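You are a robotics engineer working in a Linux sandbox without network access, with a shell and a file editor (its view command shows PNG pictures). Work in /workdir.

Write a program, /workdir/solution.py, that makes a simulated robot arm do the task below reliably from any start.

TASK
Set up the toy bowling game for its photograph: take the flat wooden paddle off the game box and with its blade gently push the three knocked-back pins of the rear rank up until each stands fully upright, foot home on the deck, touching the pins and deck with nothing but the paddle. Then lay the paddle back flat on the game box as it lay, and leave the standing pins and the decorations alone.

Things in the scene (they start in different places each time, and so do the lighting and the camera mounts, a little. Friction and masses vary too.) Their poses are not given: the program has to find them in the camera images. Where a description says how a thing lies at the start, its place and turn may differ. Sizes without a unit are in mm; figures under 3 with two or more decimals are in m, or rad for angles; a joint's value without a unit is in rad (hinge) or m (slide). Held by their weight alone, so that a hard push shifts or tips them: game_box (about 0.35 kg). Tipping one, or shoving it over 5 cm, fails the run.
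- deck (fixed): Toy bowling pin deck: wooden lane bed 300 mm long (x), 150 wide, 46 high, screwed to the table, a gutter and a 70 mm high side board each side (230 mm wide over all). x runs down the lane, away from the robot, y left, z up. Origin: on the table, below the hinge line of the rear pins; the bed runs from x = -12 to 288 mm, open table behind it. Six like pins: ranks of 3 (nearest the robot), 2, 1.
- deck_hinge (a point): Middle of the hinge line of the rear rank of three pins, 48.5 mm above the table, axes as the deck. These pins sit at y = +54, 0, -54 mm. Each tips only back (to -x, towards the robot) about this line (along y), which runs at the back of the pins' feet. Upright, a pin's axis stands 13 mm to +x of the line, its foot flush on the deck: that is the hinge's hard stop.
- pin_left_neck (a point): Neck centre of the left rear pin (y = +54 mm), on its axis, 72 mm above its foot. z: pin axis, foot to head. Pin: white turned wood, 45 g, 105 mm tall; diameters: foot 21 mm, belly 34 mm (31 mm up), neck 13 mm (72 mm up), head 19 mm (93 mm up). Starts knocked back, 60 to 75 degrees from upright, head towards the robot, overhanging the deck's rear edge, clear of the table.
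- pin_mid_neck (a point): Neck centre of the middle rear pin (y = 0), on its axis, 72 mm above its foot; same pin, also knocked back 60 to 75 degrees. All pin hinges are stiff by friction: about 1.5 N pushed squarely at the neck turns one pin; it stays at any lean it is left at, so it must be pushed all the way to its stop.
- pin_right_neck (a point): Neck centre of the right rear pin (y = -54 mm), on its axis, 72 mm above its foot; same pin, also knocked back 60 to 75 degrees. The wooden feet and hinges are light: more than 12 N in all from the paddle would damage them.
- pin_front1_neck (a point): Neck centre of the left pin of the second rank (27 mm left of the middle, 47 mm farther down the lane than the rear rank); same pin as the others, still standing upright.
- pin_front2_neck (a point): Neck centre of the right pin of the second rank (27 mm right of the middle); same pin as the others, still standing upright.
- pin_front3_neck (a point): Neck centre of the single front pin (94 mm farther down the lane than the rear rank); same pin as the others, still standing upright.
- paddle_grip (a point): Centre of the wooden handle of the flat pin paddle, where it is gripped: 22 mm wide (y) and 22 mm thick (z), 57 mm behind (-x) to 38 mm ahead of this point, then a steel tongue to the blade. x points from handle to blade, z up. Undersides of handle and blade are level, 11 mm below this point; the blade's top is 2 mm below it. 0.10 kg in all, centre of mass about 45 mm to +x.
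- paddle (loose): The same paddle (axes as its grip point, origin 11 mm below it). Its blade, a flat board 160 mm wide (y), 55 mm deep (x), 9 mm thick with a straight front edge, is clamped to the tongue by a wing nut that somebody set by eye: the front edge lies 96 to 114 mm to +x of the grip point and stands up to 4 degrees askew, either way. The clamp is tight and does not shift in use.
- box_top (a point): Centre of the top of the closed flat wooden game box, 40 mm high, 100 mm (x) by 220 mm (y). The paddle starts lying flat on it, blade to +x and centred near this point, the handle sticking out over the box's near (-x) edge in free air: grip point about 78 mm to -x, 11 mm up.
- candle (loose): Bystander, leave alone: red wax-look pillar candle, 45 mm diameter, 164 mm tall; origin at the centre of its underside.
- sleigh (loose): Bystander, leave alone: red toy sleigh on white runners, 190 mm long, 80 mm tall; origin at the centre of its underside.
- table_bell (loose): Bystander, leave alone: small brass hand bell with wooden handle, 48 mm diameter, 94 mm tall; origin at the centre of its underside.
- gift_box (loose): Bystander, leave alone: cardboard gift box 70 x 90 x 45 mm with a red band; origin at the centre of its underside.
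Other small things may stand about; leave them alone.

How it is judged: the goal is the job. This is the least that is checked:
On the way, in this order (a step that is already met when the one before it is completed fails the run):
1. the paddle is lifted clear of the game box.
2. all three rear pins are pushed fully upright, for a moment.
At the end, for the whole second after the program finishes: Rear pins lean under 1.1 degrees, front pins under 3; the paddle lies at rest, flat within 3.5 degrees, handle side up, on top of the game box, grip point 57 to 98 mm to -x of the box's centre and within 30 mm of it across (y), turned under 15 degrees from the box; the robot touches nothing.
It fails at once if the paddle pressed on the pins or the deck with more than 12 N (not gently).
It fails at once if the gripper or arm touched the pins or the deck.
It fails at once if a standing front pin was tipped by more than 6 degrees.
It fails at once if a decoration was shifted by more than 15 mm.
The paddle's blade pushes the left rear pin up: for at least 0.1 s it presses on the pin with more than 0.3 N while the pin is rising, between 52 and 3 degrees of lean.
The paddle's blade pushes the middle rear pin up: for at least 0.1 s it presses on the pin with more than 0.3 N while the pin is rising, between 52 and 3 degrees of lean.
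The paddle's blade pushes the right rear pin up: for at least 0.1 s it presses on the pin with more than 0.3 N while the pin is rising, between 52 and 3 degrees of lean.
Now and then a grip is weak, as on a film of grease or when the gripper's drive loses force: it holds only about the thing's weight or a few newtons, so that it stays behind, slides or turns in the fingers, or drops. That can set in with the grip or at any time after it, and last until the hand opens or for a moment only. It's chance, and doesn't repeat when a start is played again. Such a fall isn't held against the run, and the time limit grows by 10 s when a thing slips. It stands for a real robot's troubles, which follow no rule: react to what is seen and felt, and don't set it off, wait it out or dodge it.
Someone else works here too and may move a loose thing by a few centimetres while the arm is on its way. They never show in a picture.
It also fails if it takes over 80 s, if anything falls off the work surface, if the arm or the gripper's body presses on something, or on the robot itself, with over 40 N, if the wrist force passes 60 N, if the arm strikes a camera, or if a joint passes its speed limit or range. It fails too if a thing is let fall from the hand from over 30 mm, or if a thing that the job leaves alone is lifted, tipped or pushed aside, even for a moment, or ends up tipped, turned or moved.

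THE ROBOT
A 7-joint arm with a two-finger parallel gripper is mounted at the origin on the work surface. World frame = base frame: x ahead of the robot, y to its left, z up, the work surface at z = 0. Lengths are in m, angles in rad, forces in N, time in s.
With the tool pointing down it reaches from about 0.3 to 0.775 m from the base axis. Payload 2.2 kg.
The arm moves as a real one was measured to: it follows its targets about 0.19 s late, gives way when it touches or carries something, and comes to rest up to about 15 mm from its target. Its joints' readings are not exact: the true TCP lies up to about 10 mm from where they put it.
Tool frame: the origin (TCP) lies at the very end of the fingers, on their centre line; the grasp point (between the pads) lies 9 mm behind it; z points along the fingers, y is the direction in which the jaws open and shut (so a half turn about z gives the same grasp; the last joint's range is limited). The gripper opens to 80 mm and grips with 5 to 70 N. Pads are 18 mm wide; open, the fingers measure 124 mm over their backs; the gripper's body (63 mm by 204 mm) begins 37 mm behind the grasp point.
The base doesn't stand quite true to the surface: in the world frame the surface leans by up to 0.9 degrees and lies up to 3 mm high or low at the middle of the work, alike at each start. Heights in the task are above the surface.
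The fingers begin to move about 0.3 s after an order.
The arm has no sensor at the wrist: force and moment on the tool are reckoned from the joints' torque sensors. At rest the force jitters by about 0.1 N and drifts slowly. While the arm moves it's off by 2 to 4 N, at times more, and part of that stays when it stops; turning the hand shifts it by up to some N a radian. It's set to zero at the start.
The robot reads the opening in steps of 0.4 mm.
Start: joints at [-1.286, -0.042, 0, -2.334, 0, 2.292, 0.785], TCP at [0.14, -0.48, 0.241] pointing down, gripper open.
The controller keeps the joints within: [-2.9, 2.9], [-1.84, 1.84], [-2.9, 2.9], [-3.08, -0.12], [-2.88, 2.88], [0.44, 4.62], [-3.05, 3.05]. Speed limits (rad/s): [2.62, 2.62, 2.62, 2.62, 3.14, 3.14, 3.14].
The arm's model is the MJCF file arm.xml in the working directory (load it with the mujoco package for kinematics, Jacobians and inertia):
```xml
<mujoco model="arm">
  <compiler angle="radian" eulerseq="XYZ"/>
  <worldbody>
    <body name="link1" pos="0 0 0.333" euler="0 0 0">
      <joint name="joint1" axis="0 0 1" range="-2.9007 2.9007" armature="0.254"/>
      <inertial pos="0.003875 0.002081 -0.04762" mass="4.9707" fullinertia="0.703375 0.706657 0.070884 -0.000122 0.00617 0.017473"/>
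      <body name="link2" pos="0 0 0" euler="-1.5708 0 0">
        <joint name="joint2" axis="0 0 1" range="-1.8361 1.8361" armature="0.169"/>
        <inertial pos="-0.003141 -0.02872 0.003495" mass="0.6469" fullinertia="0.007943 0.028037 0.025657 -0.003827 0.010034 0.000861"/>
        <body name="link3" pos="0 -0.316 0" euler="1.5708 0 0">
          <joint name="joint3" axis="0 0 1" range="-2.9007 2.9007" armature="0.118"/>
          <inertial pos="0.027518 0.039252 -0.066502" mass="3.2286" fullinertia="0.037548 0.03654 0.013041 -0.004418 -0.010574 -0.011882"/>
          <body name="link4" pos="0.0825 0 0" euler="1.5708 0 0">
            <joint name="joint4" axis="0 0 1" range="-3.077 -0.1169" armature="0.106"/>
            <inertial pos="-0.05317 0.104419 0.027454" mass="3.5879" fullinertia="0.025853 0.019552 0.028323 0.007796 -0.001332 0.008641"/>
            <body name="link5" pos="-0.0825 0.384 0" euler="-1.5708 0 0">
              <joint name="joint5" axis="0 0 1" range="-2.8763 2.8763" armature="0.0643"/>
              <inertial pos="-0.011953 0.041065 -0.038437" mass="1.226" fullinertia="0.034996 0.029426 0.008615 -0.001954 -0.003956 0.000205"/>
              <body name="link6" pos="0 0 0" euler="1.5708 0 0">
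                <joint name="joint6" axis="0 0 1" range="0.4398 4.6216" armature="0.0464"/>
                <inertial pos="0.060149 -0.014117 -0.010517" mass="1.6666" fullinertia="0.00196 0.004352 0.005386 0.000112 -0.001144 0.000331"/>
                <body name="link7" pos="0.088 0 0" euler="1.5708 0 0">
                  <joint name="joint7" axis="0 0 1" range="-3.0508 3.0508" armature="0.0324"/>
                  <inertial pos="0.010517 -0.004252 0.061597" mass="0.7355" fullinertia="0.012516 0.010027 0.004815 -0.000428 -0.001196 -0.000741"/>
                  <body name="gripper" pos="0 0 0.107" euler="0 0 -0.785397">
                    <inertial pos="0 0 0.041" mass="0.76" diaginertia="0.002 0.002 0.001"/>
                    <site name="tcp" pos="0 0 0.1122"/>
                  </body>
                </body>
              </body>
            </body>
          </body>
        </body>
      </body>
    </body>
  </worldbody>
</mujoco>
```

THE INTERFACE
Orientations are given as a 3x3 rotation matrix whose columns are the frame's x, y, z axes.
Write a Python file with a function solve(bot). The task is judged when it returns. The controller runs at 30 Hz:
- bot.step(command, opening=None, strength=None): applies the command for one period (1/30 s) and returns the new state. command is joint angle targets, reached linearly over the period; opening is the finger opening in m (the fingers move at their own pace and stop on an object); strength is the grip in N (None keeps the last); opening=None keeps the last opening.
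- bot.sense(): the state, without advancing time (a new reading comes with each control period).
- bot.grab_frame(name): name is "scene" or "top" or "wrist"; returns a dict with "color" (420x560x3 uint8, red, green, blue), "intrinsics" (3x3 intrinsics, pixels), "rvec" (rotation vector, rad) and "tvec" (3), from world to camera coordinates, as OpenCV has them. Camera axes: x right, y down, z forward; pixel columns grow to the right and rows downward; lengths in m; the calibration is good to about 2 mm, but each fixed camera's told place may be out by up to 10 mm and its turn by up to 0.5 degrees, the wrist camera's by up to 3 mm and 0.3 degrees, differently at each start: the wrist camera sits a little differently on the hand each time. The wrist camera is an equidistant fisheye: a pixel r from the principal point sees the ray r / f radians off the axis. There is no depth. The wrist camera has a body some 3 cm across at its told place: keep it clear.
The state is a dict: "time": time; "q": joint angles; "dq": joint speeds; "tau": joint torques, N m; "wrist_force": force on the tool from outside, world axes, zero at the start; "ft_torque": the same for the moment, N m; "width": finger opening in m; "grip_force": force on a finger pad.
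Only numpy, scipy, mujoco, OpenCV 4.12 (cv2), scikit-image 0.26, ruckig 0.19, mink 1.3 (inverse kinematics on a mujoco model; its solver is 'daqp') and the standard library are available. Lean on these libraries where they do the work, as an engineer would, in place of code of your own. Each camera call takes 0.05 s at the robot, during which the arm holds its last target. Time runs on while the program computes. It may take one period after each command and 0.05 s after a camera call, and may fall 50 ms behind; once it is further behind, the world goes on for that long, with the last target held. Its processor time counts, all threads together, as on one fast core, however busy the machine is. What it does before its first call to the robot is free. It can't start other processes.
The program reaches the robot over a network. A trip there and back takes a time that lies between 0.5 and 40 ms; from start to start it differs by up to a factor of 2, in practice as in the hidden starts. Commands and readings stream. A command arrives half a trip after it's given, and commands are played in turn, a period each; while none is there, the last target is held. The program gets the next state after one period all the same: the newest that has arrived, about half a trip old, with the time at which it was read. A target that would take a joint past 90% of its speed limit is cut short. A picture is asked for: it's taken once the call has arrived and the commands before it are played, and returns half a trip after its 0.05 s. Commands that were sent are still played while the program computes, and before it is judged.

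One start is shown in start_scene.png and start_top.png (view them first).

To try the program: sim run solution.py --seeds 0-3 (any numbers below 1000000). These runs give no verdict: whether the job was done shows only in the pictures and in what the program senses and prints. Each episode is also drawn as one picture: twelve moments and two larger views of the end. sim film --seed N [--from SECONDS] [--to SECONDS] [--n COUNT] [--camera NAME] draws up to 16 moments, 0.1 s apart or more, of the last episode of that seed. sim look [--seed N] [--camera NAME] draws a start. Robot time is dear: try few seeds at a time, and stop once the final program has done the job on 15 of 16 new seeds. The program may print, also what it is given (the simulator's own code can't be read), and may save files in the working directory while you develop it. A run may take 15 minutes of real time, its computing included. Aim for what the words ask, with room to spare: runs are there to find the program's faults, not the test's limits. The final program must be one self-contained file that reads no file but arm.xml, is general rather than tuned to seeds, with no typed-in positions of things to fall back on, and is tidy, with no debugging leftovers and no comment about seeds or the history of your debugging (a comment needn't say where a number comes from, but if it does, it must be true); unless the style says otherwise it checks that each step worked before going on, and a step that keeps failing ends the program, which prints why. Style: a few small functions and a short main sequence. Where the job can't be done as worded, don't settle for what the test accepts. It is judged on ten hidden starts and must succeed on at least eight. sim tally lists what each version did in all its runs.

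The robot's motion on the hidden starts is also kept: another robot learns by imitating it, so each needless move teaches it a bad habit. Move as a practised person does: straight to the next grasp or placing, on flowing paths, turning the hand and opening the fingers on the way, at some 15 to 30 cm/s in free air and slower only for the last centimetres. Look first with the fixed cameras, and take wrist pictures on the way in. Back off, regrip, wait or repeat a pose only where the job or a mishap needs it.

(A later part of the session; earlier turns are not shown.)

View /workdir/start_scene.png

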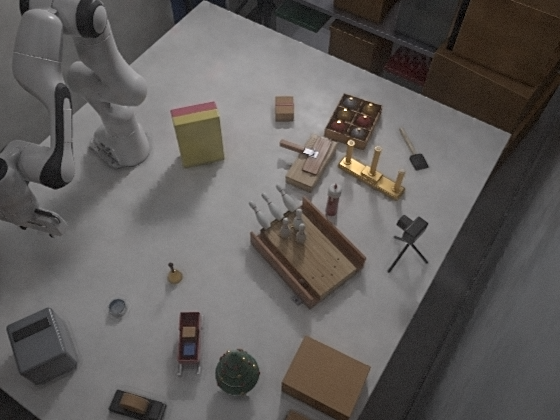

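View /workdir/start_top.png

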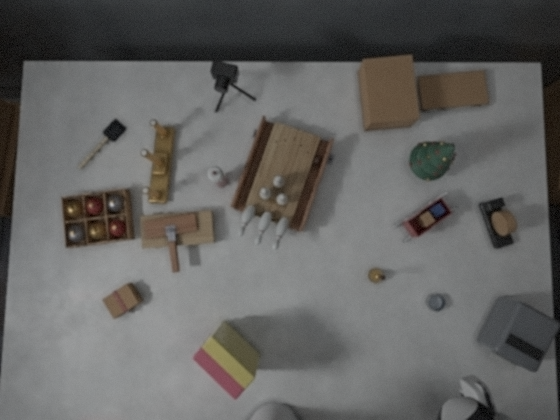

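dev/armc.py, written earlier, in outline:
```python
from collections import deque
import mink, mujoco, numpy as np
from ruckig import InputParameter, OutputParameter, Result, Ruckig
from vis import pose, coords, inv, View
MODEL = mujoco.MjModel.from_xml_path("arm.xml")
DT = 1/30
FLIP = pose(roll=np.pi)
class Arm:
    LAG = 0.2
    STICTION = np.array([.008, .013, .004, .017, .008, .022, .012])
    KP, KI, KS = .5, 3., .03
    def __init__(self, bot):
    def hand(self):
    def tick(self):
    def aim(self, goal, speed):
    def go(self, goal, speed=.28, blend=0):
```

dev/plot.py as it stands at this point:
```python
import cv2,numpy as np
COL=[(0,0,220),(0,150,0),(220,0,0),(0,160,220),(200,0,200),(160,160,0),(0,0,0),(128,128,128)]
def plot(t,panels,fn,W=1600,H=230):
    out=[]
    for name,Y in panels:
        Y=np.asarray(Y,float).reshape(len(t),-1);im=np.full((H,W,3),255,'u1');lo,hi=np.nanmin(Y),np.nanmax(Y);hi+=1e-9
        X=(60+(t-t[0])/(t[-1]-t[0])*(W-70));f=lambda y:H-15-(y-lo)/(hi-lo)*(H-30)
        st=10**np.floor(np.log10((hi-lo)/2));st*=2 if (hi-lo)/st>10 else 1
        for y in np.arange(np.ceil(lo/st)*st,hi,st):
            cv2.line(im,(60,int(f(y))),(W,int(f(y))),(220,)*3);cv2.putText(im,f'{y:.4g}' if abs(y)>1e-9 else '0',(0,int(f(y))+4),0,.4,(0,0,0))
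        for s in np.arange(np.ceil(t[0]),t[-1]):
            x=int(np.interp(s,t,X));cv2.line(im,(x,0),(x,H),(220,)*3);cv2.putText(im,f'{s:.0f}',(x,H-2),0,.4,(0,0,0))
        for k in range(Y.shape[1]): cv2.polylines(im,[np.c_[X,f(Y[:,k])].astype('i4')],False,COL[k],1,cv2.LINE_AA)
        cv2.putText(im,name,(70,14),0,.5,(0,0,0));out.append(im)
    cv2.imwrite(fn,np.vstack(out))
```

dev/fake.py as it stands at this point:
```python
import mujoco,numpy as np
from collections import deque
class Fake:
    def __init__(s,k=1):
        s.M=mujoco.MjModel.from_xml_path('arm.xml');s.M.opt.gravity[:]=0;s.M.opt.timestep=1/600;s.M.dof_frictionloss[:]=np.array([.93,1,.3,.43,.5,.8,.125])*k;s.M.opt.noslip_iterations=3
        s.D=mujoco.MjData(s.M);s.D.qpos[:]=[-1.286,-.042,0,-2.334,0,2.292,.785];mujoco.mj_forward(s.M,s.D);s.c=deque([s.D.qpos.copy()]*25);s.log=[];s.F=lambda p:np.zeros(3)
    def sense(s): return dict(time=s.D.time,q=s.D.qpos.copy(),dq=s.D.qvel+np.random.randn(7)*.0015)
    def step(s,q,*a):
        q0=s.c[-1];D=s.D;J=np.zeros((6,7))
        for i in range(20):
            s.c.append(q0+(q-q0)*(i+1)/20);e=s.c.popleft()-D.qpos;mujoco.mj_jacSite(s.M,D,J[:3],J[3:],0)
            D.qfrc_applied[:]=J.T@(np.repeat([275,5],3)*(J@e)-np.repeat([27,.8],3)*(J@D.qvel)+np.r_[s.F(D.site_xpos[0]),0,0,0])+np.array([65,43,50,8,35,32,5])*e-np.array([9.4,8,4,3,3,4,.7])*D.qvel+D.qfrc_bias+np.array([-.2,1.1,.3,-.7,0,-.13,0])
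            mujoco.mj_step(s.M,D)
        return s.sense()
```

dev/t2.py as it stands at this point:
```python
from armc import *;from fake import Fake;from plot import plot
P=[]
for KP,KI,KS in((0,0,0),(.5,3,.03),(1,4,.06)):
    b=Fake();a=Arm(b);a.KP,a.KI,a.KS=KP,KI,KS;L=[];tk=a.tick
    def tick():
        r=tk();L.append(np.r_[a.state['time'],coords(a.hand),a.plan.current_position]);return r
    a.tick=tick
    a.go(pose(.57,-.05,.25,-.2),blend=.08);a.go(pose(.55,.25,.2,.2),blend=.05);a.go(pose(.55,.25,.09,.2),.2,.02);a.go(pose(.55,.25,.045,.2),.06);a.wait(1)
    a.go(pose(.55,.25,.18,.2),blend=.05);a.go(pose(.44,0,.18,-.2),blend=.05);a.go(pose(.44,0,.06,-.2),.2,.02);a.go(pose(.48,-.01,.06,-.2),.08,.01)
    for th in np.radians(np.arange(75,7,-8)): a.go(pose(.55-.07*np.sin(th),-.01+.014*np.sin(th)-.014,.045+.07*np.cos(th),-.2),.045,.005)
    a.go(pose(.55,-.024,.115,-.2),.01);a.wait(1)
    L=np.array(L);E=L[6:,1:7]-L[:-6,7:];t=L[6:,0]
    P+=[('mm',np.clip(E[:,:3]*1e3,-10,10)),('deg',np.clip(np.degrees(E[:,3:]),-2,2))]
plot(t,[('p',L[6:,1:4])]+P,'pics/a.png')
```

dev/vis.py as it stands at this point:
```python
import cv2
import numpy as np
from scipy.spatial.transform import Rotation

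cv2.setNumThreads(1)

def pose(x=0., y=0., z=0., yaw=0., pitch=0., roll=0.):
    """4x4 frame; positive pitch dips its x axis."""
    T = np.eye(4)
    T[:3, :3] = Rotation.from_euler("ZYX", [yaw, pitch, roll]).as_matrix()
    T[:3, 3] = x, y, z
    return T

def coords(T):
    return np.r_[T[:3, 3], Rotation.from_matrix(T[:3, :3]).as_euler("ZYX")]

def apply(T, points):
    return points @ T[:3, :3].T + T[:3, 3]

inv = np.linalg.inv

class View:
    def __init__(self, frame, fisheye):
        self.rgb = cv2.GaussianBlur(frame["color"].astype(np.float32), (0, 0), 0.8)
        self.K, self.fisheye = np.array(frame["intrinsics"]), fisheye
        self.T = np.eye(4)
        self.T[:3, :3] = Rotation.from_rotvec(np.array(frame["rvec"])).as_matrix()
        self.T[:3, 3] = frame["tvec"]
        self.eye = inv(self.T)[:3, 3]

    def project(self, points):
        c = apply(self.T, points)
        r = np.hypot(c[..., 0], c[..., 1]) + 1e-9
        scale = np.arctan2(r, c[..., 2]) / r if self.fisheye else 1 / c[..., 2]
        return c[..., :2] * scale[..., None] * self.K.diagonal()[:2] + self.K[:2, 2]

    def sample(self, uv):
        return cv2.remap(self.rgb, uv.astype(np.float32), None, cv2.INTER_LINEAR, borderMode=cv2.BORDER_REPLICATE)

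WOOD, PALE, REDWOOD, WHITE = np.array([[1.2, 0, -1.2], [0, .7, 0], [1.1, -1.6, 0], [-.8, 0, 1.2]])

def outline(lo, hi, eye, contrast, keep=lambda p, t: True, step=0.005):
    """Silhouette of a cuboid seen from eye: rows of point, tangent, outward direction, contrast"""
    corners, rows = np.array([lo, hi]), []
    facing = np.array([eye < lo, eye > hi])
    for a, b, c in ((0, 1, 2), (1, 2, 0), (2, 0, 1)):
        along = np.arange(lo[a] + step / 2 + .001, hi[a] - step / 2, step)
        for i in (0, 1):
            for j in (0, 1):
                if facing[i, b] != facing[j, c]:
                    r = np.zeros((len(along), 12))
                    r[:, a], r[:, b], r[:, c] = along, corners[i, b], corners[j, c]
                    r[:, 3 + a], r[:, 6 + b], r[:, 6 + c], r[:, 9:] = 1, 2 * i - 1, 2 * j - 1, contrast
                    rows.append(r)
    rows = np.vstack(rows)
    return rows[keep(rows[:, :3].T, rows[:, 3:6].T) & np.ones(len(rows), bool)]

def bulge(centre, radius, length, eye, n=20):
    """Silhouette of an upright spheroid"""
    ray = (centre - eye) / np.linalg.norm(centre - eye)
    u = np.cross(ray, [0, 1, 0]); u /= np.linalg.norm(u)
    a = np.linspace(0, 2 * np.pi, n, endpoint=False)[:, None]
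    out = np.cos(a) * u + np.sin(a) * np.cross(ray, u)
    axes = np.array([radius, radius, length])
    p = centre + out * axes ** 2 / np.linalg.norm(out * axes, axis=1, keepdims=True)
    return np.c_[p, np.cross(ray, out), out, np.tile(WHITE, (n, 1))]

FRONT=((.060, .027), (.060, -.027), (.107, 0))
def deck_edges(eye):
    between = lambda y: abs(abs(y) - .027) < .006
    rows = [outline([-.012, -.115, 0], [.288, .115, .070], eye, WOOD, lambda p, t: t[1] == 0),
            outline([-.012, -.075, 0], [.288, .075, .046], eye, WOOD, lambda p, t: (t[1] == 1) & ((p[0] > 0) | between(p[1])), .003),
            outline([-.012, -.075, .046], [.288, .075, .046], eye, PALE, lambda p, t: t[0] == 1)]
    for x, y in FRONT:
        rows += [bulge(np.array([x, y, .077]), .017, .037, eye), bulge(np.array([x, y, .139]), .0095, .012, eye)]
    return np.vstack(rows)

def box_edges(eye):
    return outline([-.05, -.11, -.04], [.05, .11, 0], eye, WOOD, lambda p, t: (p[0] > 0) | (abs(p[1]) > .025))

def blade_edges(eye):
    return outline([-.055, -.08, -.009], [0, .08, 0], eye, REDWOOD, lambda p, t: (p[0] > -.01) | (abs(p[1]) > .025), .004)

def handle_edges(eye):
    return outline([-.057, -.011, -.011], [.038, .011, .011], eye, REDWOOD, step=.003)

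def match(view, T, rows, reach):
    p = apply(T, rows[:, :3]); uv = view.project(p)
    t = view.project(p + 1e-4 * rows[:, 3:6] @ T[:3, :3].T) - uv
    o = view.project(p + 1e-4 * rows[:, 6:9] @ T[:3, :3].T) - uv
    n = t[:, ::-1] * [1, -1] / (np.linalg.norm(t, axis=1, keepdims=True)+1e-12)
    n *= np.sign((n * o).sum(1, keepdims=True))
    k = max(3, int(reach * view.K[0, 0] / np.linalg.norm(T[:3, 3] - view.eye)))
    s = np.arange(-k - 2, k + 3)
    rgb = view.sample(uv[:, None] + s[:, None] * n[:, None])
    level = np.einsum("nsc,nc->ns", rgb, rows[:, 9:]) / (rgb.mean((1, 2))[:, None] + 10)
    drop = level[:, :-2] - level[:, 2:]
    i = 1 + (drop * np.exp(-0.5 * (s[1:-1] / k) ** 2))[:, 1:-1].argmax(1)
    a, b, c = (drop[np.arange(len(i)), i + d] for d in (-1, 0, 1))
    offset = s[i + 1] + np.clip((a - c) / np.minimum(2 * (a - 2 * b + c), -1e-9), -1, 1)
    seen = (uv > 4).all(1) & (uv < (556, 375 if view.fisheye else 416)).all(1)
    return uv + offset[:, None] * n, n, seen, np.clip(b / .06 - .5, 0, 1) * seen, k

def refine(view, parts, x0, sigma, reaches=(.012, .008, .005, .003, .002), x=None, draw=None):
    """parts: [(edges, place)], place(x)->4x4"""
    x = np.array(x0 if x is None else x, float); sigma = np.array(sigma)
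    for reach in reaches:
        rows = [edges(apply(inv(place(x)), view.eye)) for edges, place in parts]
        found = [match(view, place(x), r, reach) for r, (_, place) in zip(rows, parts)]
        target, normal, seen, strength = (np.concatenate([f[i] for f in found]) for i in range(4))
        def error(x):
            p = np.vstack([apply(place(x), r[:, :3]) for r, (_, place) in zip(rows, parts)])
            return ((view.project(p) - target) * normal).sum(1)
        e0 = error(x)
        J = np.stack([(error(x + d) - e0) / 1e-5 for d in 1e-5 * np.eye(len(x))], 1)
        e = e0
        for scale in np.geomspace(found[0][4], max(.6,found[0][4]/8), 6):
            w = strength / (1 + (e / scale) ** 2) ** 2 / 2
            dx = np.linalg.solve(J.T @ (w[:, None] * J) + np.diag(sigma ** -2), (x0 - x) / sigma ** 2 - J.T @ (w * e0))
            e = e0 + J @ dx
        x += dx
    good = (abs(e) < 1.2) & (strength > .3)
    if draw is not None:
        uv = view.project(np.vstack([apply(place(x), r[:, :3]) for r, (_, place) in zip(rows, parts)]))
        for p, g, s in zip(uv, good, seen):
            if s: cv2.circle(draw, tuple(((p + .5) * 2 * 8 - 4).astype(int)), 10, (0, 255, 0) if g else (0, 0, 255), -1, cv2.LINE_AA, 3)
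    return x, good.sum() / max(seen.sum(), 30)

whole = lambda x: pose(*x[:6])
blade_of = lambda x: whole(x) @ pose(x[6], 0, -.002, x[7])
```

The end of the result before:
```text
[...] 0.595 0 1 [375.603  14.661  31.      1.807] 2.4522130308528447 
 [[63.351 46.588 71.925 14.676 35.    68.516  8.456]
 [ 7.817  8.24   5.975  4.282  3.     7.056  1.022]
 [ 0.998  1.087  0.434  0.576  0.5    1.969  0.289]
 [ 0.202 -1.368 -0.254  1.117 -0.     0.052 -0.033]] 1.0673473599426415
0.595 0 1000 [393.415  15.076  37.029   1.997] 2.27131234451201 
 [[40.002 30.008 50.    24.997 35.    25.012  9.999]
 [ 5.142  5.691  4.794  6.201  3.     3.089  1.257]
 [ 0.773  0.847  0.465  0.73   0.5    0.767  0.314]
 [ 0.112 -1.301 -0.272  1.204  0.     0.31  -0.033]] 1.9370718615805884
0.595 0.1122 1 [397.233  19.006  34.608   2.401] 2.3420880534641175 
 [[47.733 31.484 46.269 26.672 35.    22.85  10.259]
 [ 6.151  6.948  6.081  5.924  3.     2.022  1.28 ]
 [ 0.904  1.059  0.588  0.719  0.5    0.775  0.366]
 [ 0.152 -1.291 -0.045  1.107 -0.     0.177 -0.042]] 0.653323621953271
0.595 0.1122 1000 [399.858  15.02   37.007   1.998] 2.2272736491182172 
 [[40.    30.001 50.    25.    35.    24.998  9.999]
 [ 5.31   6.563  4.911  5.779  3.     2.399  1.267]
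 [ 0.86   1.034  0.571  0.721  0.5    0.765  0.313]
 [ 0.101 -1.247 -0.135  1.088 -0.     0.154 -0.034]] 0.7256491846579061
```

```bash
cd /workdir; cat > dev/armc.py <<'E'
from collections import deque
import mink, mujoco, numpy as np
from scipy.interpolate import BPoly
from vis import pose, coords, inv, View
MODEL = mujoco.MjModel.from_xml_path("arm.xml")
DT = 1/30
FLIP = pose(roll=np.pi)
class Arm:
    DELAY = 0.08
    K_HAND, K_JOINT = np.repeat([400., 15.], 3), np.array([40., 30, 50, 25, 35, 25, 10])
    D_HAND, D_JOINT = np.repeat([37., 2.], 3), np.array([5.3, 6.6, 5, 5.8, 3, 2.4, 1.3])
    FRICTION = np.array([.88, 1.1, .58, .72, .5, .76, .31])
    SAG = 2.3
    KP, KI, KS = .5, 3., 3
    WINDOW = np.hanning(15)[1:-1] / 7
    def __init__(self, bot):
        self.bot, self.state = bot, bot.sense()
        self.ik, self.fk = mink.Configuration(MODEL, self.state["q"]), mink.Configuration(MODEL)
        self.task = mink.FrameTask("tcp", "site", 1, 0.3, lm_damping=1e-3)
        self.posture = mink.PostureTask(MODEL, [0, 0, .03, 0, 0, 0, 0])
        self.posture.set_target(np.zeros(7))
        self.goal = coords(self.hand)
        self.goals = deque([self.goal] * 13, 13)
        self.past = deque([np.r_[self.state["time"], self.ik.q]], 20)
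        self.speed, self.slide, self.trim = np.zeros((3, 7))
        self.opening = self.strength = None
        self.servo = True

    @property
    def hand(self):
        self.fk.update(self.state["q"])
        return self.fk.get_transform_frame_to_world("tcp", "site").as_matrix() @ FLIP

    def tick(self):
        self.goals.append(self.goal)
        self.ref = self.WINDOW @ self.goals
        self.task.set_target(mink.SE3.from_matrix(pose(*self.ref) @ FLIP))
        before = self.ik.q
        for _ in range(2):
            self.ik.integrate_inplace(mink.solve_ik(self.ik, [self.task, self.posture], DT, "daqp", 1e-6), DT)
        q, data = self.ik.q, self.ik.data
        speed = (q - before) / DT
        acc = (speed - self.speed) / DT; self.speed = speed
        self.past.append(np.r_[self.state["time"] + DT, q])
        past = np.array(self.past).T
        error = np.array([np.interp(self.state["time"] - self.DELAY, past[0], p) for p in past[1:]]) - self.state["q"]
        error = np.clip(error, -.015, .015) * self.servo / (1 + (abs(speed).max() / .3) ** 2)
        self.trim = np.clip(self.trim + DT * self.KI * error, -.05, .05)
        self.slide = np.clip(self.slide + (speed + self.KS * error) * DT / .001, -1, 1)
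        J = np.zeros((6, 7))
        mujoco.mj_jacBody(MODEL, data, J[:3], J[3:], MODEL.body("gripper").id)
        K = J.T * self.K_HAND @ J + np.diag(self.K_JOINT)
        D = J.T * self.D_HAND @ J + np.diag(self.D_JOINT)
        mujoco.mj_crb(MODEL, data); inertia = np.zeros(7); mujoco.mj_mulM(MODEL, data, inertia, acc)
        torque = inertia + D @ speed + .9 * self.FRICTION * self.slide + J[2] * self.SAG
        self.state = self.bot.step(q + np.linalg.solve(K, torque) + self.trim + self.KP * error, self.opening, self.strength)

    def path(self, *frames, speed=.28, end_speed=None):
        curve = BPoly(np.array([self.goal] + [coords(f) for f in frames])[:, None], [0, 1])(np.linspace(0, 1, 40))
        step = np.diff(curve, axis=0)
        along = np.r_[0, np.cumsum(np.maximum(np.linalg.norm(step[:, :3], axis=1), .2 * abs(step[:, 3:]).max(1)) + 1e-9)]
        s = 0
        while s < along[-1]:
            s += DT * min(speed, np.sqrt((end_speed or speed) ** 2 + .6 * (along[-1] - s)))
            self.goal = np.array([np.interp(s, along, c) for c in curve.T])
            self.tick()
            yield along[-1] - s
    def go(self,*a,**k):
        for _ in self.path(*a,**k): pass
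    def wait(self,t):
        for _ in range(round(t/DT)): self.tick()
E
python - <<'E'
s=open('dev/fake.py').read()
s=s.replace("[.93,1,.3,.43,.5,.8,.125]","[.88,1.1,.58,.72,.5,.76,.31]").replace("mujoco.mj_jacSite(s.M,D,J[:3],J[3:],0)","mujoco.mj_jacBody(s.M,D,J[:3],J[3:],8)").replace("[275,5]","[400,15]").replace("[27,.8]","[37,2]").replace("[65,43,50,8,35,32,5]","[40,30,50,25,35,25,10]").replace("[9.4,8,4,3,3,4,.7]","[5.3,6.6,5,5.8,3,2.4,1.3]").replace("+np.array([-.2,1.1,.3,-.7,0,-.13,0])","-J[2]*2.0").replace("]*25)","]*45)")
open('dev/fake.py','w').write(s)
E
cat > dev/t2.py <<'E'
from armc import *;from fake import Fake;from plot import plot
P=[]
for KP,KI,KS,k in((.3,2,2,1.15),(.3,2,2,.85),(.3,2,0,.85)):
    b=Fake(k);a=Arm(b);a.KP,a.KI,a.KS=KP,KI,KS;L=[];tk=a.tick
    def tick():
        r=tk();L.append(np.r_[a.state['time'],coords(a.hand),a.ref]);return r
    a.tick=tick
    a.go(pose(.57,-.3,.25,-.2),pose(.57,-.05,.25,-.2));a.go(pose(.55,.25,.25,.2),pose(.55,.25,.09,.2),end_speed=.1);a.go(pose(.55,.25,.045,.2),speed=.08);a.wait(1)
    a.go(pose(.55,.25,.22,.2),pose(.44,0,.22,-.2),pose(.44,0,.06,-.2),end_speed=.1);a.go(pose(.48,-.01,.06,-.2),speed=.08)
    for th in np.radians(np.arange(75,7,-8)): a.go(pose(.55-.07*np.sin(th),-.01+.014*np.sin(th)-.014,.045+.07*np.cos(th),-.2),speed=.045)
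    a.go(pose(.55,-.024,.115,-.2),speed=.01);a.wait(2)
    L=np.array(L);E=L[3:,1:7]-(L[:-3,7:]+L[1:-2,7:])/2;t=L[3:,0]
    P+=[('mm',np.clip(E[:,:3]*1e3,-10,10)),('deg',np.clip(np.degrees(E[:,3:]),-2,2))]
plot(t,[('p',L[3:,1:4])]+P,'pics/a.png')
J=np.zeros((6,7));mujoco.mj_jacBody(MODEL,a.ik.data,J[:3],J[3:],8);K=J.T*a.K_HAND@J+np.diag(a.K_JOINT)
mujoco.mj_jac(MODEL,a.ik.data,J[:3],J[3:],a.ik.data.site_xpos[0]+[.09,0,0],8);print(1/np.diag(J@inv(K)@J.T), J[0], J[2])
E
python dev/t2.py
```

View /workdir/pics/a.png

```text
[489.80603499 356.44032155 410.40338748 119.5384195   47.15453149
  23.10451431] [ 0.024      -0.2177928   0.02577969  0.4906377   0.0021739   0.21899166
  0.        ] [-0.00000000e+00 -6.40437810e-01  1.25349595e-03  4.61339968e-01
  2.19726343e-03  1.77914454e-01  2.16992691e-12]
```

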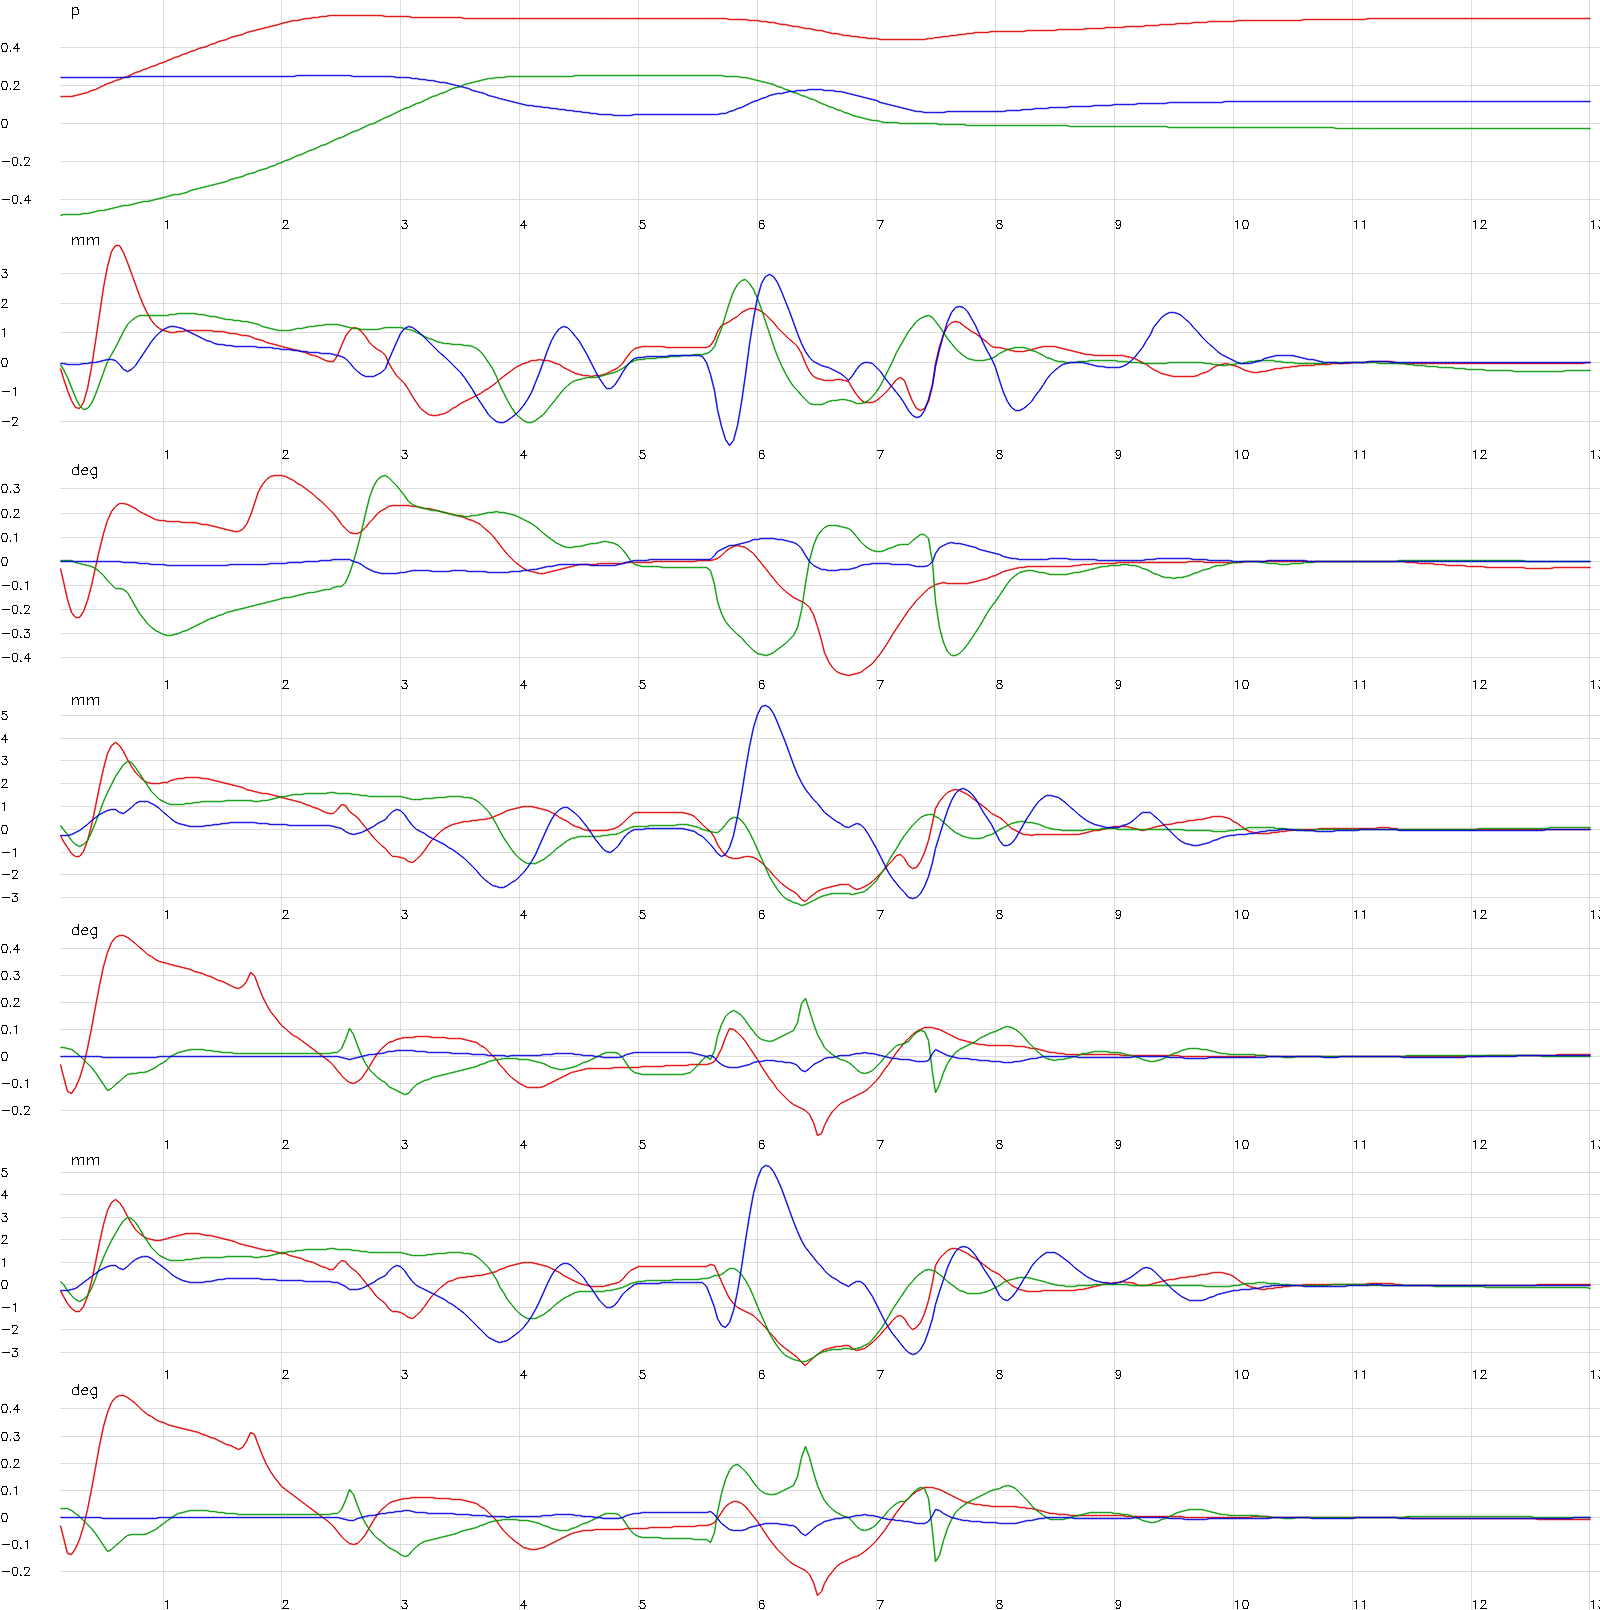

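```bash
cd /workdir; cat > solution.py <<'E'
"""Stand the three rear bowling pins up with the paddle, then lay the paddle back on its box.

Frames are 4x4 matrices with x ahead and z up. "hand" is the TCP turned to match,
"paddle" its grip point, "blade" the middle of the blade's upper front edge.
"""
from collections import deque

import cv2
import mink
import mujoco
import numpy as np
from numpy.linalg import inv, norm
from scipy.interpolate import BPoly
from scipy.spatial.transform import Rotation

cv2.setNumThreads(1)
MODEL = mujoco.MjModel.from_xml_path("arm.xml")
DT = 1 / 30


class Failed(Exception):
    """A step cannot be completed."""


def pose(x=0., y=0., z=0., yaw=0., pitch=0., roll=0.):
    """A frame from its coordinates; positive pitch dips the x axis."""
    frame = np.eye(4)
    frame[:3, :3] = Rotation.from_euler("ZYX", [yaw, pitch, roll]).as_matrix()
    frame[:3, 3] = x, y, z
    return frame


def coords(frame):
    return np.r_[frame[:3, 3], Rotation.from_matrix(frame[:3, :3]).as_euler("ZYX")]


def apply(frame, points):
    return points @ frame[:3, :3].T + frame[:3, 3]


def raised(frame, height):
    return pose(z=height) @ frame


# ---------------------------------------------------------------- vision

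class View:
    """A picture and its camera."""

    def __init__(self, frame, fisheye):
        self.rgb = cv2.GaussianBlur(frame["color"].astype(np.float32), (0, 0), .8)
        self.K, self.fisheye = np.array(frame["intrinsics"]), fisheye
        self.from_world = pose(*frame["tvec"])
        self.from_world[:3, :3] = Rotation.from_rotvec(np.array(frame["rvec"])).as_matrix()
        self.eye = inv(self.from_world)[:3, 3]

    def project(self, points):
        c = apply(self.from_world, points)
        r = np.hypot(c[..., 0], c[..., 1]) + 1e-9
        scale = np.arctan2(r, c[..., 2]) / r if self.fisheye else 1 / c[..., 2]
        return c[..., :2] * scale[..., None] * self.K.diagonal()[:2] + self.K[:2, 2]

    def sample(self, pixels):
        return cv2.remap(self.rgb, pixels.astype(np.float32), None, cv2.INTER_LINEAR,
                         borderMode=cv2.BORDER_REPLICATE)


# Plan sketches: rectangles (x0, x1, y0, y1, woodiness, brightness), painted in order.
DECK_PLAN = ([(-.11, .13, -.135, .135, 0, 0), (-.012, .288, -.115, .115, 1, -.9), (-.012, .288, -.075, .075, 1, -.2)]
             + [(-.07, 0, y - .015, y + .015, 0, .2) for y in (-.054, 0, .054)]
             + [(x - .017, x + .017, y - .017, y + .017, 0, .1) for x, y in ((.06, .027), (.06, -.027), (.107, 0))])
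PADDLE_PARTS = [(.05, .105, -.08, .08, 1.2, -.5), (-.057, .038, -.011, .011, 1.2, -.5), (.038, .076, -.012, .012, 0, -.3)]
BOX_PLAN = [(-.077, .148, -.13, .13, 0, 0), (.028, .128, -.11, .11, 1, -.2)] + PADDLE_PARTS
PADDLE_PLAN = [(-.075, .1, -.05, .05, 0, 0), (.028, .128, -.11, .11, .6, -.1)] + PADDLE_PARTS


def search(view, plan, near, radius, yaws, cell):
    """Match a plan sketch in the level plane through the frame `near`. Returns frame and score."""
    x0, x1, y0, y1 = plan[0][:4]
    x, y = np.meshgrid(np.arange(x0, x1, cell / 3), np.arange(y0, y1, cell / 3), indexing="ij")
    sketch = np.zeros(x.shape + (2,), np.float32)
    for p in plan:
        sketch[(x >= p[0]) & (x < p[1]) & (y >= p[2]) & (y < p[3])] = p[4:]
    sketch = cv2.resize(sketch, None, fx=1 / 3, fy=1 / 3, interpolation=cv2.INTER_AREA)
    x, y = np.meshgrid(np.arange(x0 - radius, x1 + radius, cell) + cell / 3,
                       np.arange(y0 - radius, y1 + radius, cell) + cell / 3, indexing="ij")
    grid, matches = np.dstack([x, y, 0 * x]), []
    for yaw in np.radians(yaws):
        frame = near @ pose(yaw=yaw)
        rgb = view.sample(view.project(apply(frame, grid))) + 5
        total = rgb.sum(2)
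        seen = np.dstack([(rgb[..., 0] - rgb[..., 2]) / total / .18, np.log(total)])
        _, score, _, (j, i) = cv2.minMaxLoc(cv2.matchTemplate(seen, sketch, cv2.TM_CCOEFF_NORMED))
        matches.append((frame @ pose(i * cell - radius, j * cell - radius), score))
    return max(matches, key=lambda m: m[1])


# Colour weights whose sum drops on leaving a thing: wood for grey, the bed for its gutter, a pin for wood.
WOOD, PALE, WHITE = np.array([[1.2, 0, -1.2], [0, .7, 0], [-.8, 0, 1.2]])


def outline(low, high, eye, colour, keep=lambda p, t: True, step=.005, bevel=0.):
    """Silhouette of a cuboid, as rows of point, tangent, outward direction and colour weights."""
    corner, rows = np.array([np.add(low, bevel), np.subtract(high, bevel)]), []
    facing = np.array([eye < corner[0], eye > corner[1]])
    for a, b, c in ((0, 1, 2), (1, 2, 0), (2, 0, 1)):
        along = np.arange(corner[0, a] + .003, corner[1, a] - .002, step)
        for i, j in np.argwhere(facing[:, b, None] != facing[:, c]):
            r = np.zeros((len(along), 12))
            r[:, a], r[:, b], r[:, c], r[:, 3 + a] = along, corner[i, b], corner[j, c], 1
            r[:, 6 + b], r[:, 6 + c], r[:, 9:] = 2 * i - 1, 2 * j - 1, colour
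            rows.append(r)
    rows = np.vstack(rows)
    out = np.cross(rows[:, :3] - eye, rows[:, 3:6])
    rows[:, 6:9] = out * (np.sign((out * rows[:, 6:9]).sum(1)) / norm(out, axis=1))[:, None]
    rows[:, :3] += bevel * rows[:, 6:9]
    return rows[np.broadcast_to(keep(rows[:, :3].T, rows[:, 3:6].T), len(rows))]


def bulge(centre, radius, length, eye):
    """Silhouette of a pin's belly or head, taken as an upright spheroid."""
    ray = (centre - eye) / norm(centre - eye)
    across = np.cross(ray, [0, 1, 0])
    angle = np.linspace(0, 2 * np.pi, 20, endpoint=False)[:, None]
    out = (np.cos(angle) * across + np.sin(angle) * np.cross(ray, across)) / norm(across)
    axes = np.array([radius, radius, length])
    points = centre + out * axes ** 2 / norm(out * axes, axis=1, keepdims=True)
    return np.c_[points, np.cross(ray, out), out, np.tile(WHITE, (len(out), 1))]


def deck_edges(eye):
    rows = [outline([-.012, -.115, 0], [.288, .115, .07], eye, WOOD, lambda p, t: t[1] == 0),
            outline([-.012, -.075, .046], [.288, .075, .046], eye, PALE, lambda p, t: t[0] == 1),
            outline([-.012, -.075, 0], [.288, .075, .046], eye, WOOD, step=.003,
                    keep=lambda p, t: (t[1] == 1) & ((p[0] > 0) | (abs(abs(p[1]) - .027) < .006)))]
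    for x, y in (.06, .027), (.06, -.027), (.107, 0):
        rows += [bulge(np.array([x, y, .077]), .017, .037, eye), bulge(np.array([x, y, .139]), .0095, .012, eye)]
    return np.vstack(rows)


def box_edges(eye):
    return outline([-.05, -.11, -.04], [.05, .11, 0], eye, WOOD, lambda p, t: (p[0] > 0) | (abs(p[1]) > .025))


def blade_edges(eye):
    return outline([-.055, -.08, -.009], [0, .08, 0], eye, WOOD, lambda p, t: (p[0] > -.01) | (abs(p[1]) > .025), .003)


def handle_edges(eye):
    return outline([-.057, -.011, -.011], [.038, .011, .011], eye, WOOD, step=.002, bevel=.003)


def match_edges(view, frame, rows, span):
    """Look across each model edge, `span` pixels each way. Returns edge pixel, normal and weight (nan: out of view)."""
    start, ahead, outside = (view.project(apply(frame, rows[:, :3] + 1e-4 * d)) for d in (0, rows[:, 3:6], rows[:, 6:9]))
    normal = (ahead - start)[:, ::-1] * [1, -1]
    normal *= (np.sign((normal * (outside - start)).sum(1)) / (norm(normal, axis=1) + 1e-12))[:, None]
    steps = np.arange(-span - 2, span + 3)
    rgb = view.sample(start[:, None] + steps[:, None] * normal[:, None])
    level = np.einsum("nsc,nc->ns", rgb, rows[:, 9:]) / (rgb.mean((1, 2))[:, None] + 10)
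    drop = level[:, :-2] - level[:, 2:]
    best = 1 + (drop * np.exp(-.5 * (steps[1:-1] / span) ** 2))[:, 1:-1].argmax(1)
    a, b, c = (drop[np.arange(len(best)), best + d] for d in (-1, 0, 1))
    offset = steps[best + 1] + np.clip((a - c) / np.minimum(2 * (a - 2 * b + c), -1e-9), -1, 1)
    seen = (start > 4).all(1) & (start < (556, 375 if view.fisheye else 416)).all(1)
    return start + offset[:, None] * normal, normal, np.where(seen, np.clip(b / .06 - .5, 0, 1), np.nan)


def fit(view, edges, guess, spread, reach=.012):
    """Refine a frame on a thing's edges. `spread` is how far the guess may be out in each of its own
    six coordinates. Returns the frame and the share of its edges in view that were found."""
    x, prior = np.zeros(6), np.array(spread) ** -2.
    pixels = view.K[0, 0] / norm(guess[:3, 3] - view.eye)
    for span in np.maximum(3, np.geomspace(reach, .002, 5) * pixels).astype(int):
        frame = guess @ pose(*x)
        rows = edges(apply(inv(frame), view.eye))
        target, normal, weight = match_edges(view, frame, rows, span)
        miss, *nudged = (((view.project(apply(guess @ pose(*x + d), rows[:, :3])) - target) * normal).sum(1)
                         for d in np.vstack([np.zeros(6), 1e-5 * np.eye(6)]))
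        J, left = (nudged - miss) / 1e-5, miss
        for scale in np.geomspace(span, max(.6, span / 8), 6):
            weighted = J * np.nan_to_num(weight) / (1 + (left / scale) ** 2) ** 2 / 2
            step = np.linalg.solve(weighted @ J.T + np.diag(prior), -prior * x - weighted @ miss)
            left = miss + step @ J
        x += step
    return guess @ pose(*x), np.sum((abs(left) < 1.3) & (weight > .3)) / max(np.isfinite(weight).sum(), 30)


ON_TABLE = .02, .02, .008, .08, .01, .01


# ---------------------------------------------------------------- arm

class Arm:
    """Smooth Cartesian motion. The arm is a soft spring with joint friction, so each command leads
    the wanted posture by the spring's stretch; a slow integrator trims what is left."""
    FLIP = pose(roll=np.pi)
    SMOOTHING = np.hanning(15)[1:-1] / 7
    # Fitted to the arm's recorded motion.
    K_HAND, K_JOINT = np.repeat([400., 15.], 3), np.diag([40., 30, 50, 25, 35, 25, 10])
    D_HAND, D_JOINT = np.repeat([37., 2.], 3), np.diag([5.3, 6.6, 5, 5.8, 3, 2.4, 1.3])
    FRICTION, SAG, DELAY = np.array([.8, 1, .52, .65, .45, .68, .28]), 2.3, .08

    def __init__(self, bot):
        self.bot, self.state = bot, bot.sense()
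        self.ik, self.fk = mink.Configuration(MODEL, self.state["q"]), mink.Configuration(MODEL)
        self.task = mink.FrameTask("tcp", "site", 1, .3, lm_damping=1e-3)
        self.posture = mink.PostureTask(MODEL, [0, 0, .03, 0, 0, 0, 0])
        self.posture.set_target(np.zeros(7))
        self.goal = coords(self.hand)
        self.goals = deque([self.goal] * len(self.SMOOTHING), len(self.SMOOTHING))
        self.past = deque([np.r_[self.state["time"], self.ik.q]], 20)
        self.speed, self.sliding, self.trim = np.zeros((3, 7))
        self.force = np.array(self.state["wrist_force"])
        self.opening = self.strength = None
        self.trimming = True

    @property
    def hand(self):
        self.fk.update(self.state["q"])
        return self.fk.get_transform_frame_to_world("tcp", "site").as_matrix() @ self.FLIP

    def look(self, camera="wrist"):
        view = View(self.bot.grab_frame(camera), camera == "wrist")
        self.state = self.bot.sense()
        return view

    def stretch(self, speed, acceleration):
        """Joint offsets that make the spring carry inertia, damping, friction and sag."""
        J, torque = np.zeros((6, 7)), np.zeros(7)
        mujoco.mj_jacBody(MODEL, self.ik.data, J[:3], J[3:], MODEL.body("gripper").id)
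        mujoco.mj_crb(MODEL, self.ik.data)
        mujoco.mj_mulM(MODEL, self.ik.data, torque, acceleration)
        torque += (J.T * self.D_HAND @ J + self.D_JOINT) @ speed + self.FRICTION * self.sliding + self.SAG * J[2]
        return np.linalg.solve(J.T * self.K_HAND @ J + self.K_JOINT, torque)

    def tick(self):
        """One control period towards self.goal."""
        self.goals.append(self.goal)
        self.task.set_target(mink.SE3.from_matrix(pose(*self.SMOOTHING @ self.goals) @ self.FLIP))
        for _ in range(2):
            self.ik.integrate_inplace(mink.solve_ik(self.ik, [self.task, self.posture], DT, "daqp", 1e-6), DT)
        q, now = self.ik.q, self.state["time"]
        speed = (q - self.past[-1][1:]) / DT
        self.past.append(np.r_[now + DT, q])
        times, *joints = np.transpose(self.past)
        error = [np.interp(now - self.DELAY, times, joint) for joint in joints] - self.state["q"]
        error = np.clip(error, -.015, .015) * self.trimming / (1 + (abs(speed).max() / .3) ** 2)
        self.trim = np.clip(self.trim + 2.5 * DT * error, -.05, .05)
        self.sliding = np.clip(self.sliding + (speed + 2 * error) * DT / .001, -1, 1)
        command = q + self.stretch(speed, (speed - self.speed) / DT) + self.trim
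        self.speed, self.state = speed, self.bot.step(command, self.opening, self.strength)
        self.force += .25 * (self.state["wrist_force"] - self.force)

    def path(self, *frames, speed=.28, end_speed=None):
        """Follow the Bezier curve with these control frames, yielding the distance left after each period."""
        curve = BPoly(np.array([self.goal] + [coords(f) for f in frames])[:, None], [0, 1])(np.linspace(0, 1, 40))
        steps = np.diff(curve, axis=0)
        along = np.r_[0, np.cumsum(np.maximum(norm(steps[:, :3], axis=1), .2 * abs(steps[:, 3:]).max(1)) + 1e-9)]
        left = along[-1]
        while left > 0:
            left -= DT * min(speed, np.sqrt((end_speed or speed) ** 2 + .6 * left))
            self.goal = np.array([np.interp(along[-1] - left, along, c) for c in curve.T])
            self.tick()
            yield left

    def go(self, *frames, until=0., **speeds):
        for left in self.path(*frames, **speeds):
            if left < until:
                break

    def wait(self, seconds):
        for _ in range(round(seconds / DT)):
            self.tick()


# ---------------------------------------------------------------- the job

HOLD = pose(.018, 0, -.007)


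def blade_at(lean):
    """Blade frame on the deck when it bears on the necks of pins leaning by `lean`."""
    share = lean / np.radians(75)
    neck = apply(pose(z=.0485, pitch=-lean), np.array([.006, 0, .074 + .004 * share]))
    return pose(*neck, pitch=.14 * share)


def solve(bot):
    arm = Arm(bot)
    top = arm.look("top")
    deck, s1 = search(top, DECK_PLAN, pose(.55, 0, .046), .35, range(-48, 49, 8), .008)
    paddle, s2 = search(top, BOX_PLAN, pose(.55, 0, .046), .42, range(-48, 49, 8), .008)
    deck, q1 = fit(top, deck_edges, raised(deck, -.046), ON_TABLE, .02)
    box, q2 = fit(top, box_edges, paddle @ pose(.078, 0, -.006), ON_TABLE, .02)
    print(s1, s2, q1, q2, coords(deck), coords(box))
    arm.opening = .055
    over = deck @ pose(-.03, 0, .24)
    arm.go(deck @ pose(-.03, -.25, .24), over)
    ahead = box @ pose(-.078, 0, .011) @ HOLD
    way = arm.path(raised(ahead, .19), raised(ahead, .1), end_speed=.15)
    for _ in range(7): next(way)
    view = arm.look()
    deck, s1 = search(view, DECK_PLAN, raised(deck, .046), .035, [0], .004)
    deck, q1 = fit(view, deck_edges, raised(deck, -.046), ON_TABLE)
    print(s1, q1, coords(deck))
    for _ in way: pass
    paddle = box @ pose(-.078, 0, .011)
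    for height, speed in (.05, .12), (0, .08):
        view = arm.look()
        box, q2 = fit(view, box_edges, box, ON_TABLE, .025)
        paddle, s1 = search(view, PADDLE_PLAN, box @ pose(-.078, 0, .016), .05, range(-15, 16, 5), .004)
        paddle, q1 = fit(view, handle_edges, raised(paddle, -.005), (.01, .01, .0005, .08, .003, .003), .008)
        print(s1, q1, q2, coords(box), coords(inv(box) @ paddle))
        arm.go(raised(paddle @ HOLD, min(height + .02, .07)), raised(paddle @ HOLD, height), speed=speed, end_speed=.05 + height)
    arm.opening, arm.strength = 0, 70
    arm.wait(.9)
    print("width", arm.state["width"], coords(inv(paddle) @ arm.hand))
    arm.look()
    grasp = arm.hand
    blade = inv(HOLD) @ pose(.105, 0, -.002)
    entry = deck @ pose(-.118, 0, .066, pitch=.14)
    arm.go(raised(grasp, .05), speed=.15)
    arm.look()
    arm.go(raised(grasp, .17), raised(entry @ inv(blade), .17), raised(entry @ inv(blade), .05), end_speed=.15)
    view = arm.look()
    found, q = fit(view, blade_edges, arm.hand @ blade, (.01, .003, .004, .06, .02, .01), .012)
    blade = inv(arm.hand) @ found
    print("blade", q, coords(blade), coords(inv(arm.hand) @ inv(view.from_world)))
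    tool = inv(blade)
    arm.go(entry @ tool, entry @ tool, deck @ pose(-.08, 0, .066, pitch=.14) @ tool, speed=.12, end_speed=.06)
    arm.look()
    zero = arm.force.copy()
    for k, lean in enumerate(np.radians(np.linspace(75, 6, 12))):
        arm.go(deck @ blade_at(lean) @ tool, speed=.05)
        if k % 4 == 3: arm.look()
        if norm(arm.force - zero) > 10: raise Failed("force")
    arm.trimming = False
    reach = deque(maxlen=10)
    for left in arm.path(deck @ blade_at(0) @ pose(.02) @ tool, speed=.012):
        reach.append((inv(deck) @ arm.hand @ blade)[0, 3])
        if len(reach) == 10 and reach[-1] - reach[0] < .0008 or norm(arm.force - zero) > 10:
            break
    print("stop", left, coords(inv(deck) @ arm.hand @ blade), arm.force - zero)
    arm.look()
    arm.trim[:] = 0
    arm.go(deck @ blade_at(0) @ pose(-.02) @ tool, speed=.1)
    arm.trimming = True
    arm.go(deck @ pose(-.03, 0, .21) @ tool, raised(grasp, .18), raised(grasp, .04), end_speed=.1)
    arm.look()
    arm.go(raised(grasp, -.002), speed=.06, end_speed=.03)
    arm.wait(.2)
    arm.opening = .055
    arm.wait(.7)
    arm.go(raised(grasp, .12), speed=.2)
    arm.wait(.4)
    arm.look()
    return arm, deck
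E
cat > dev/rec.py <<'E'
import sys,pickle,time,traceback
sys.path.insert(0,'/workdir');sys.dont_write_bytecode=True
import numpy as np, solution as S
np.set_printoptions(precision=4,suppress=True,linewidth=170)
class Rec:
    def __init__(s,b): s.b=b;s.log=[];s.pics=[]
    def sense(s): return s.b.sense()
    def step(s,q,o=None,st=None):
        r=s.b.step(q,o,st);s.log.append((np.array(q),ARM[0].SMOOTHING@ARM[0].goals,r));return r
    def grab_frame(s,n):
        f=s.b.grab_frame(n);s.pics.append((n,f,s.b.sense(),len(s.log)));return f
ARM=[];_i=S.Arm.__init__
def init(self,bot): _i(self,bot);ARM[:]=[self]
S.Arm.__init__=init
def solve(bot):
    r=Rec(bot);out=None
    try:
        out=S.solve(r);print('done',r.sense()['time'])
        if out:
            arm,deck=out
            arm.go(S.pose(*arm.goal[:2],.25,arm.goal[3]),deck@S.pose(-.01,0,.24),end_speed=.1);arm.wait(.5);arm.look()
    except Exception: print(traceback.format_exc())
    fn=f'/workdir/data/r{int(time.time())%1000000}.pkl';pickle.dump((r.log,r.pics,out and out[1]),open(fn,'wb'));print(fn)
E
time sim run dev/rec.py --seeds 0
```

```text
seed 0: ran (20.81 s, 0.09 s of it while the program computed)
  peaks (forces smoothed over 0.04 s; joint_speed as a share of its limit): {'wrist_N': 8.96, 'joint_speed': 0.23}
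  printed:
    0.8531596660614014 0.8628760576248169 0.9043280182232346 0.9921875 [ 0.6848 -0.1151  0.0065 -0.2013  0.0074 -0.0056] [ 0.6216  0.2577  0.0391  0.2932  0.0003 -0.0004]
    0.8076453804969788 0.8642533936651584 [ 0.6836 -0.128   0.0062 -0.1953  0.0034 -0.012 ]
    0.8914291858673096 0.6203703703703703 0.9649122807017544 [ 0.6225  0.2463  0.0467  0.3013  0.0028 -0.002 ] [-0.0813  0.0118  0.011  -0.0557  0.     -0.    ]
    0.7090904712677002 0.5370370370370371 0.9473684210526315 [ 0.6223  0.2473  0.0468  0.3026  0.0048 -0.0039] [-0.0822  0.0103  0.011  -0.0758 -0.     -0.    ]
    width 0.02145 [ 0.0187 -0.     -0.0074 -0.0006 -0.0011  0.0006]
    blade 0.9051724137931034 [ 0.0837  0.0112  0.0109  0.0791 -0.0063 -0.0009] [ 0.0762  0.0321  0.1007 -1.562  -0.0016  2.783 ]
    stop 0.015951535013222152 [ 0.0047 -0.0003  0.1286  0.      0.0065 -0.001 ] [-6.2803  1.1853 -1.119 ]
    done 17.2917
    /workdir/data/r216420.pkl
seed 0 drawn, picture: /workdir/pics/film_11_0.png
1 run

real	1m15.706s
user	0m0.083s
sys	0m0.018s
```

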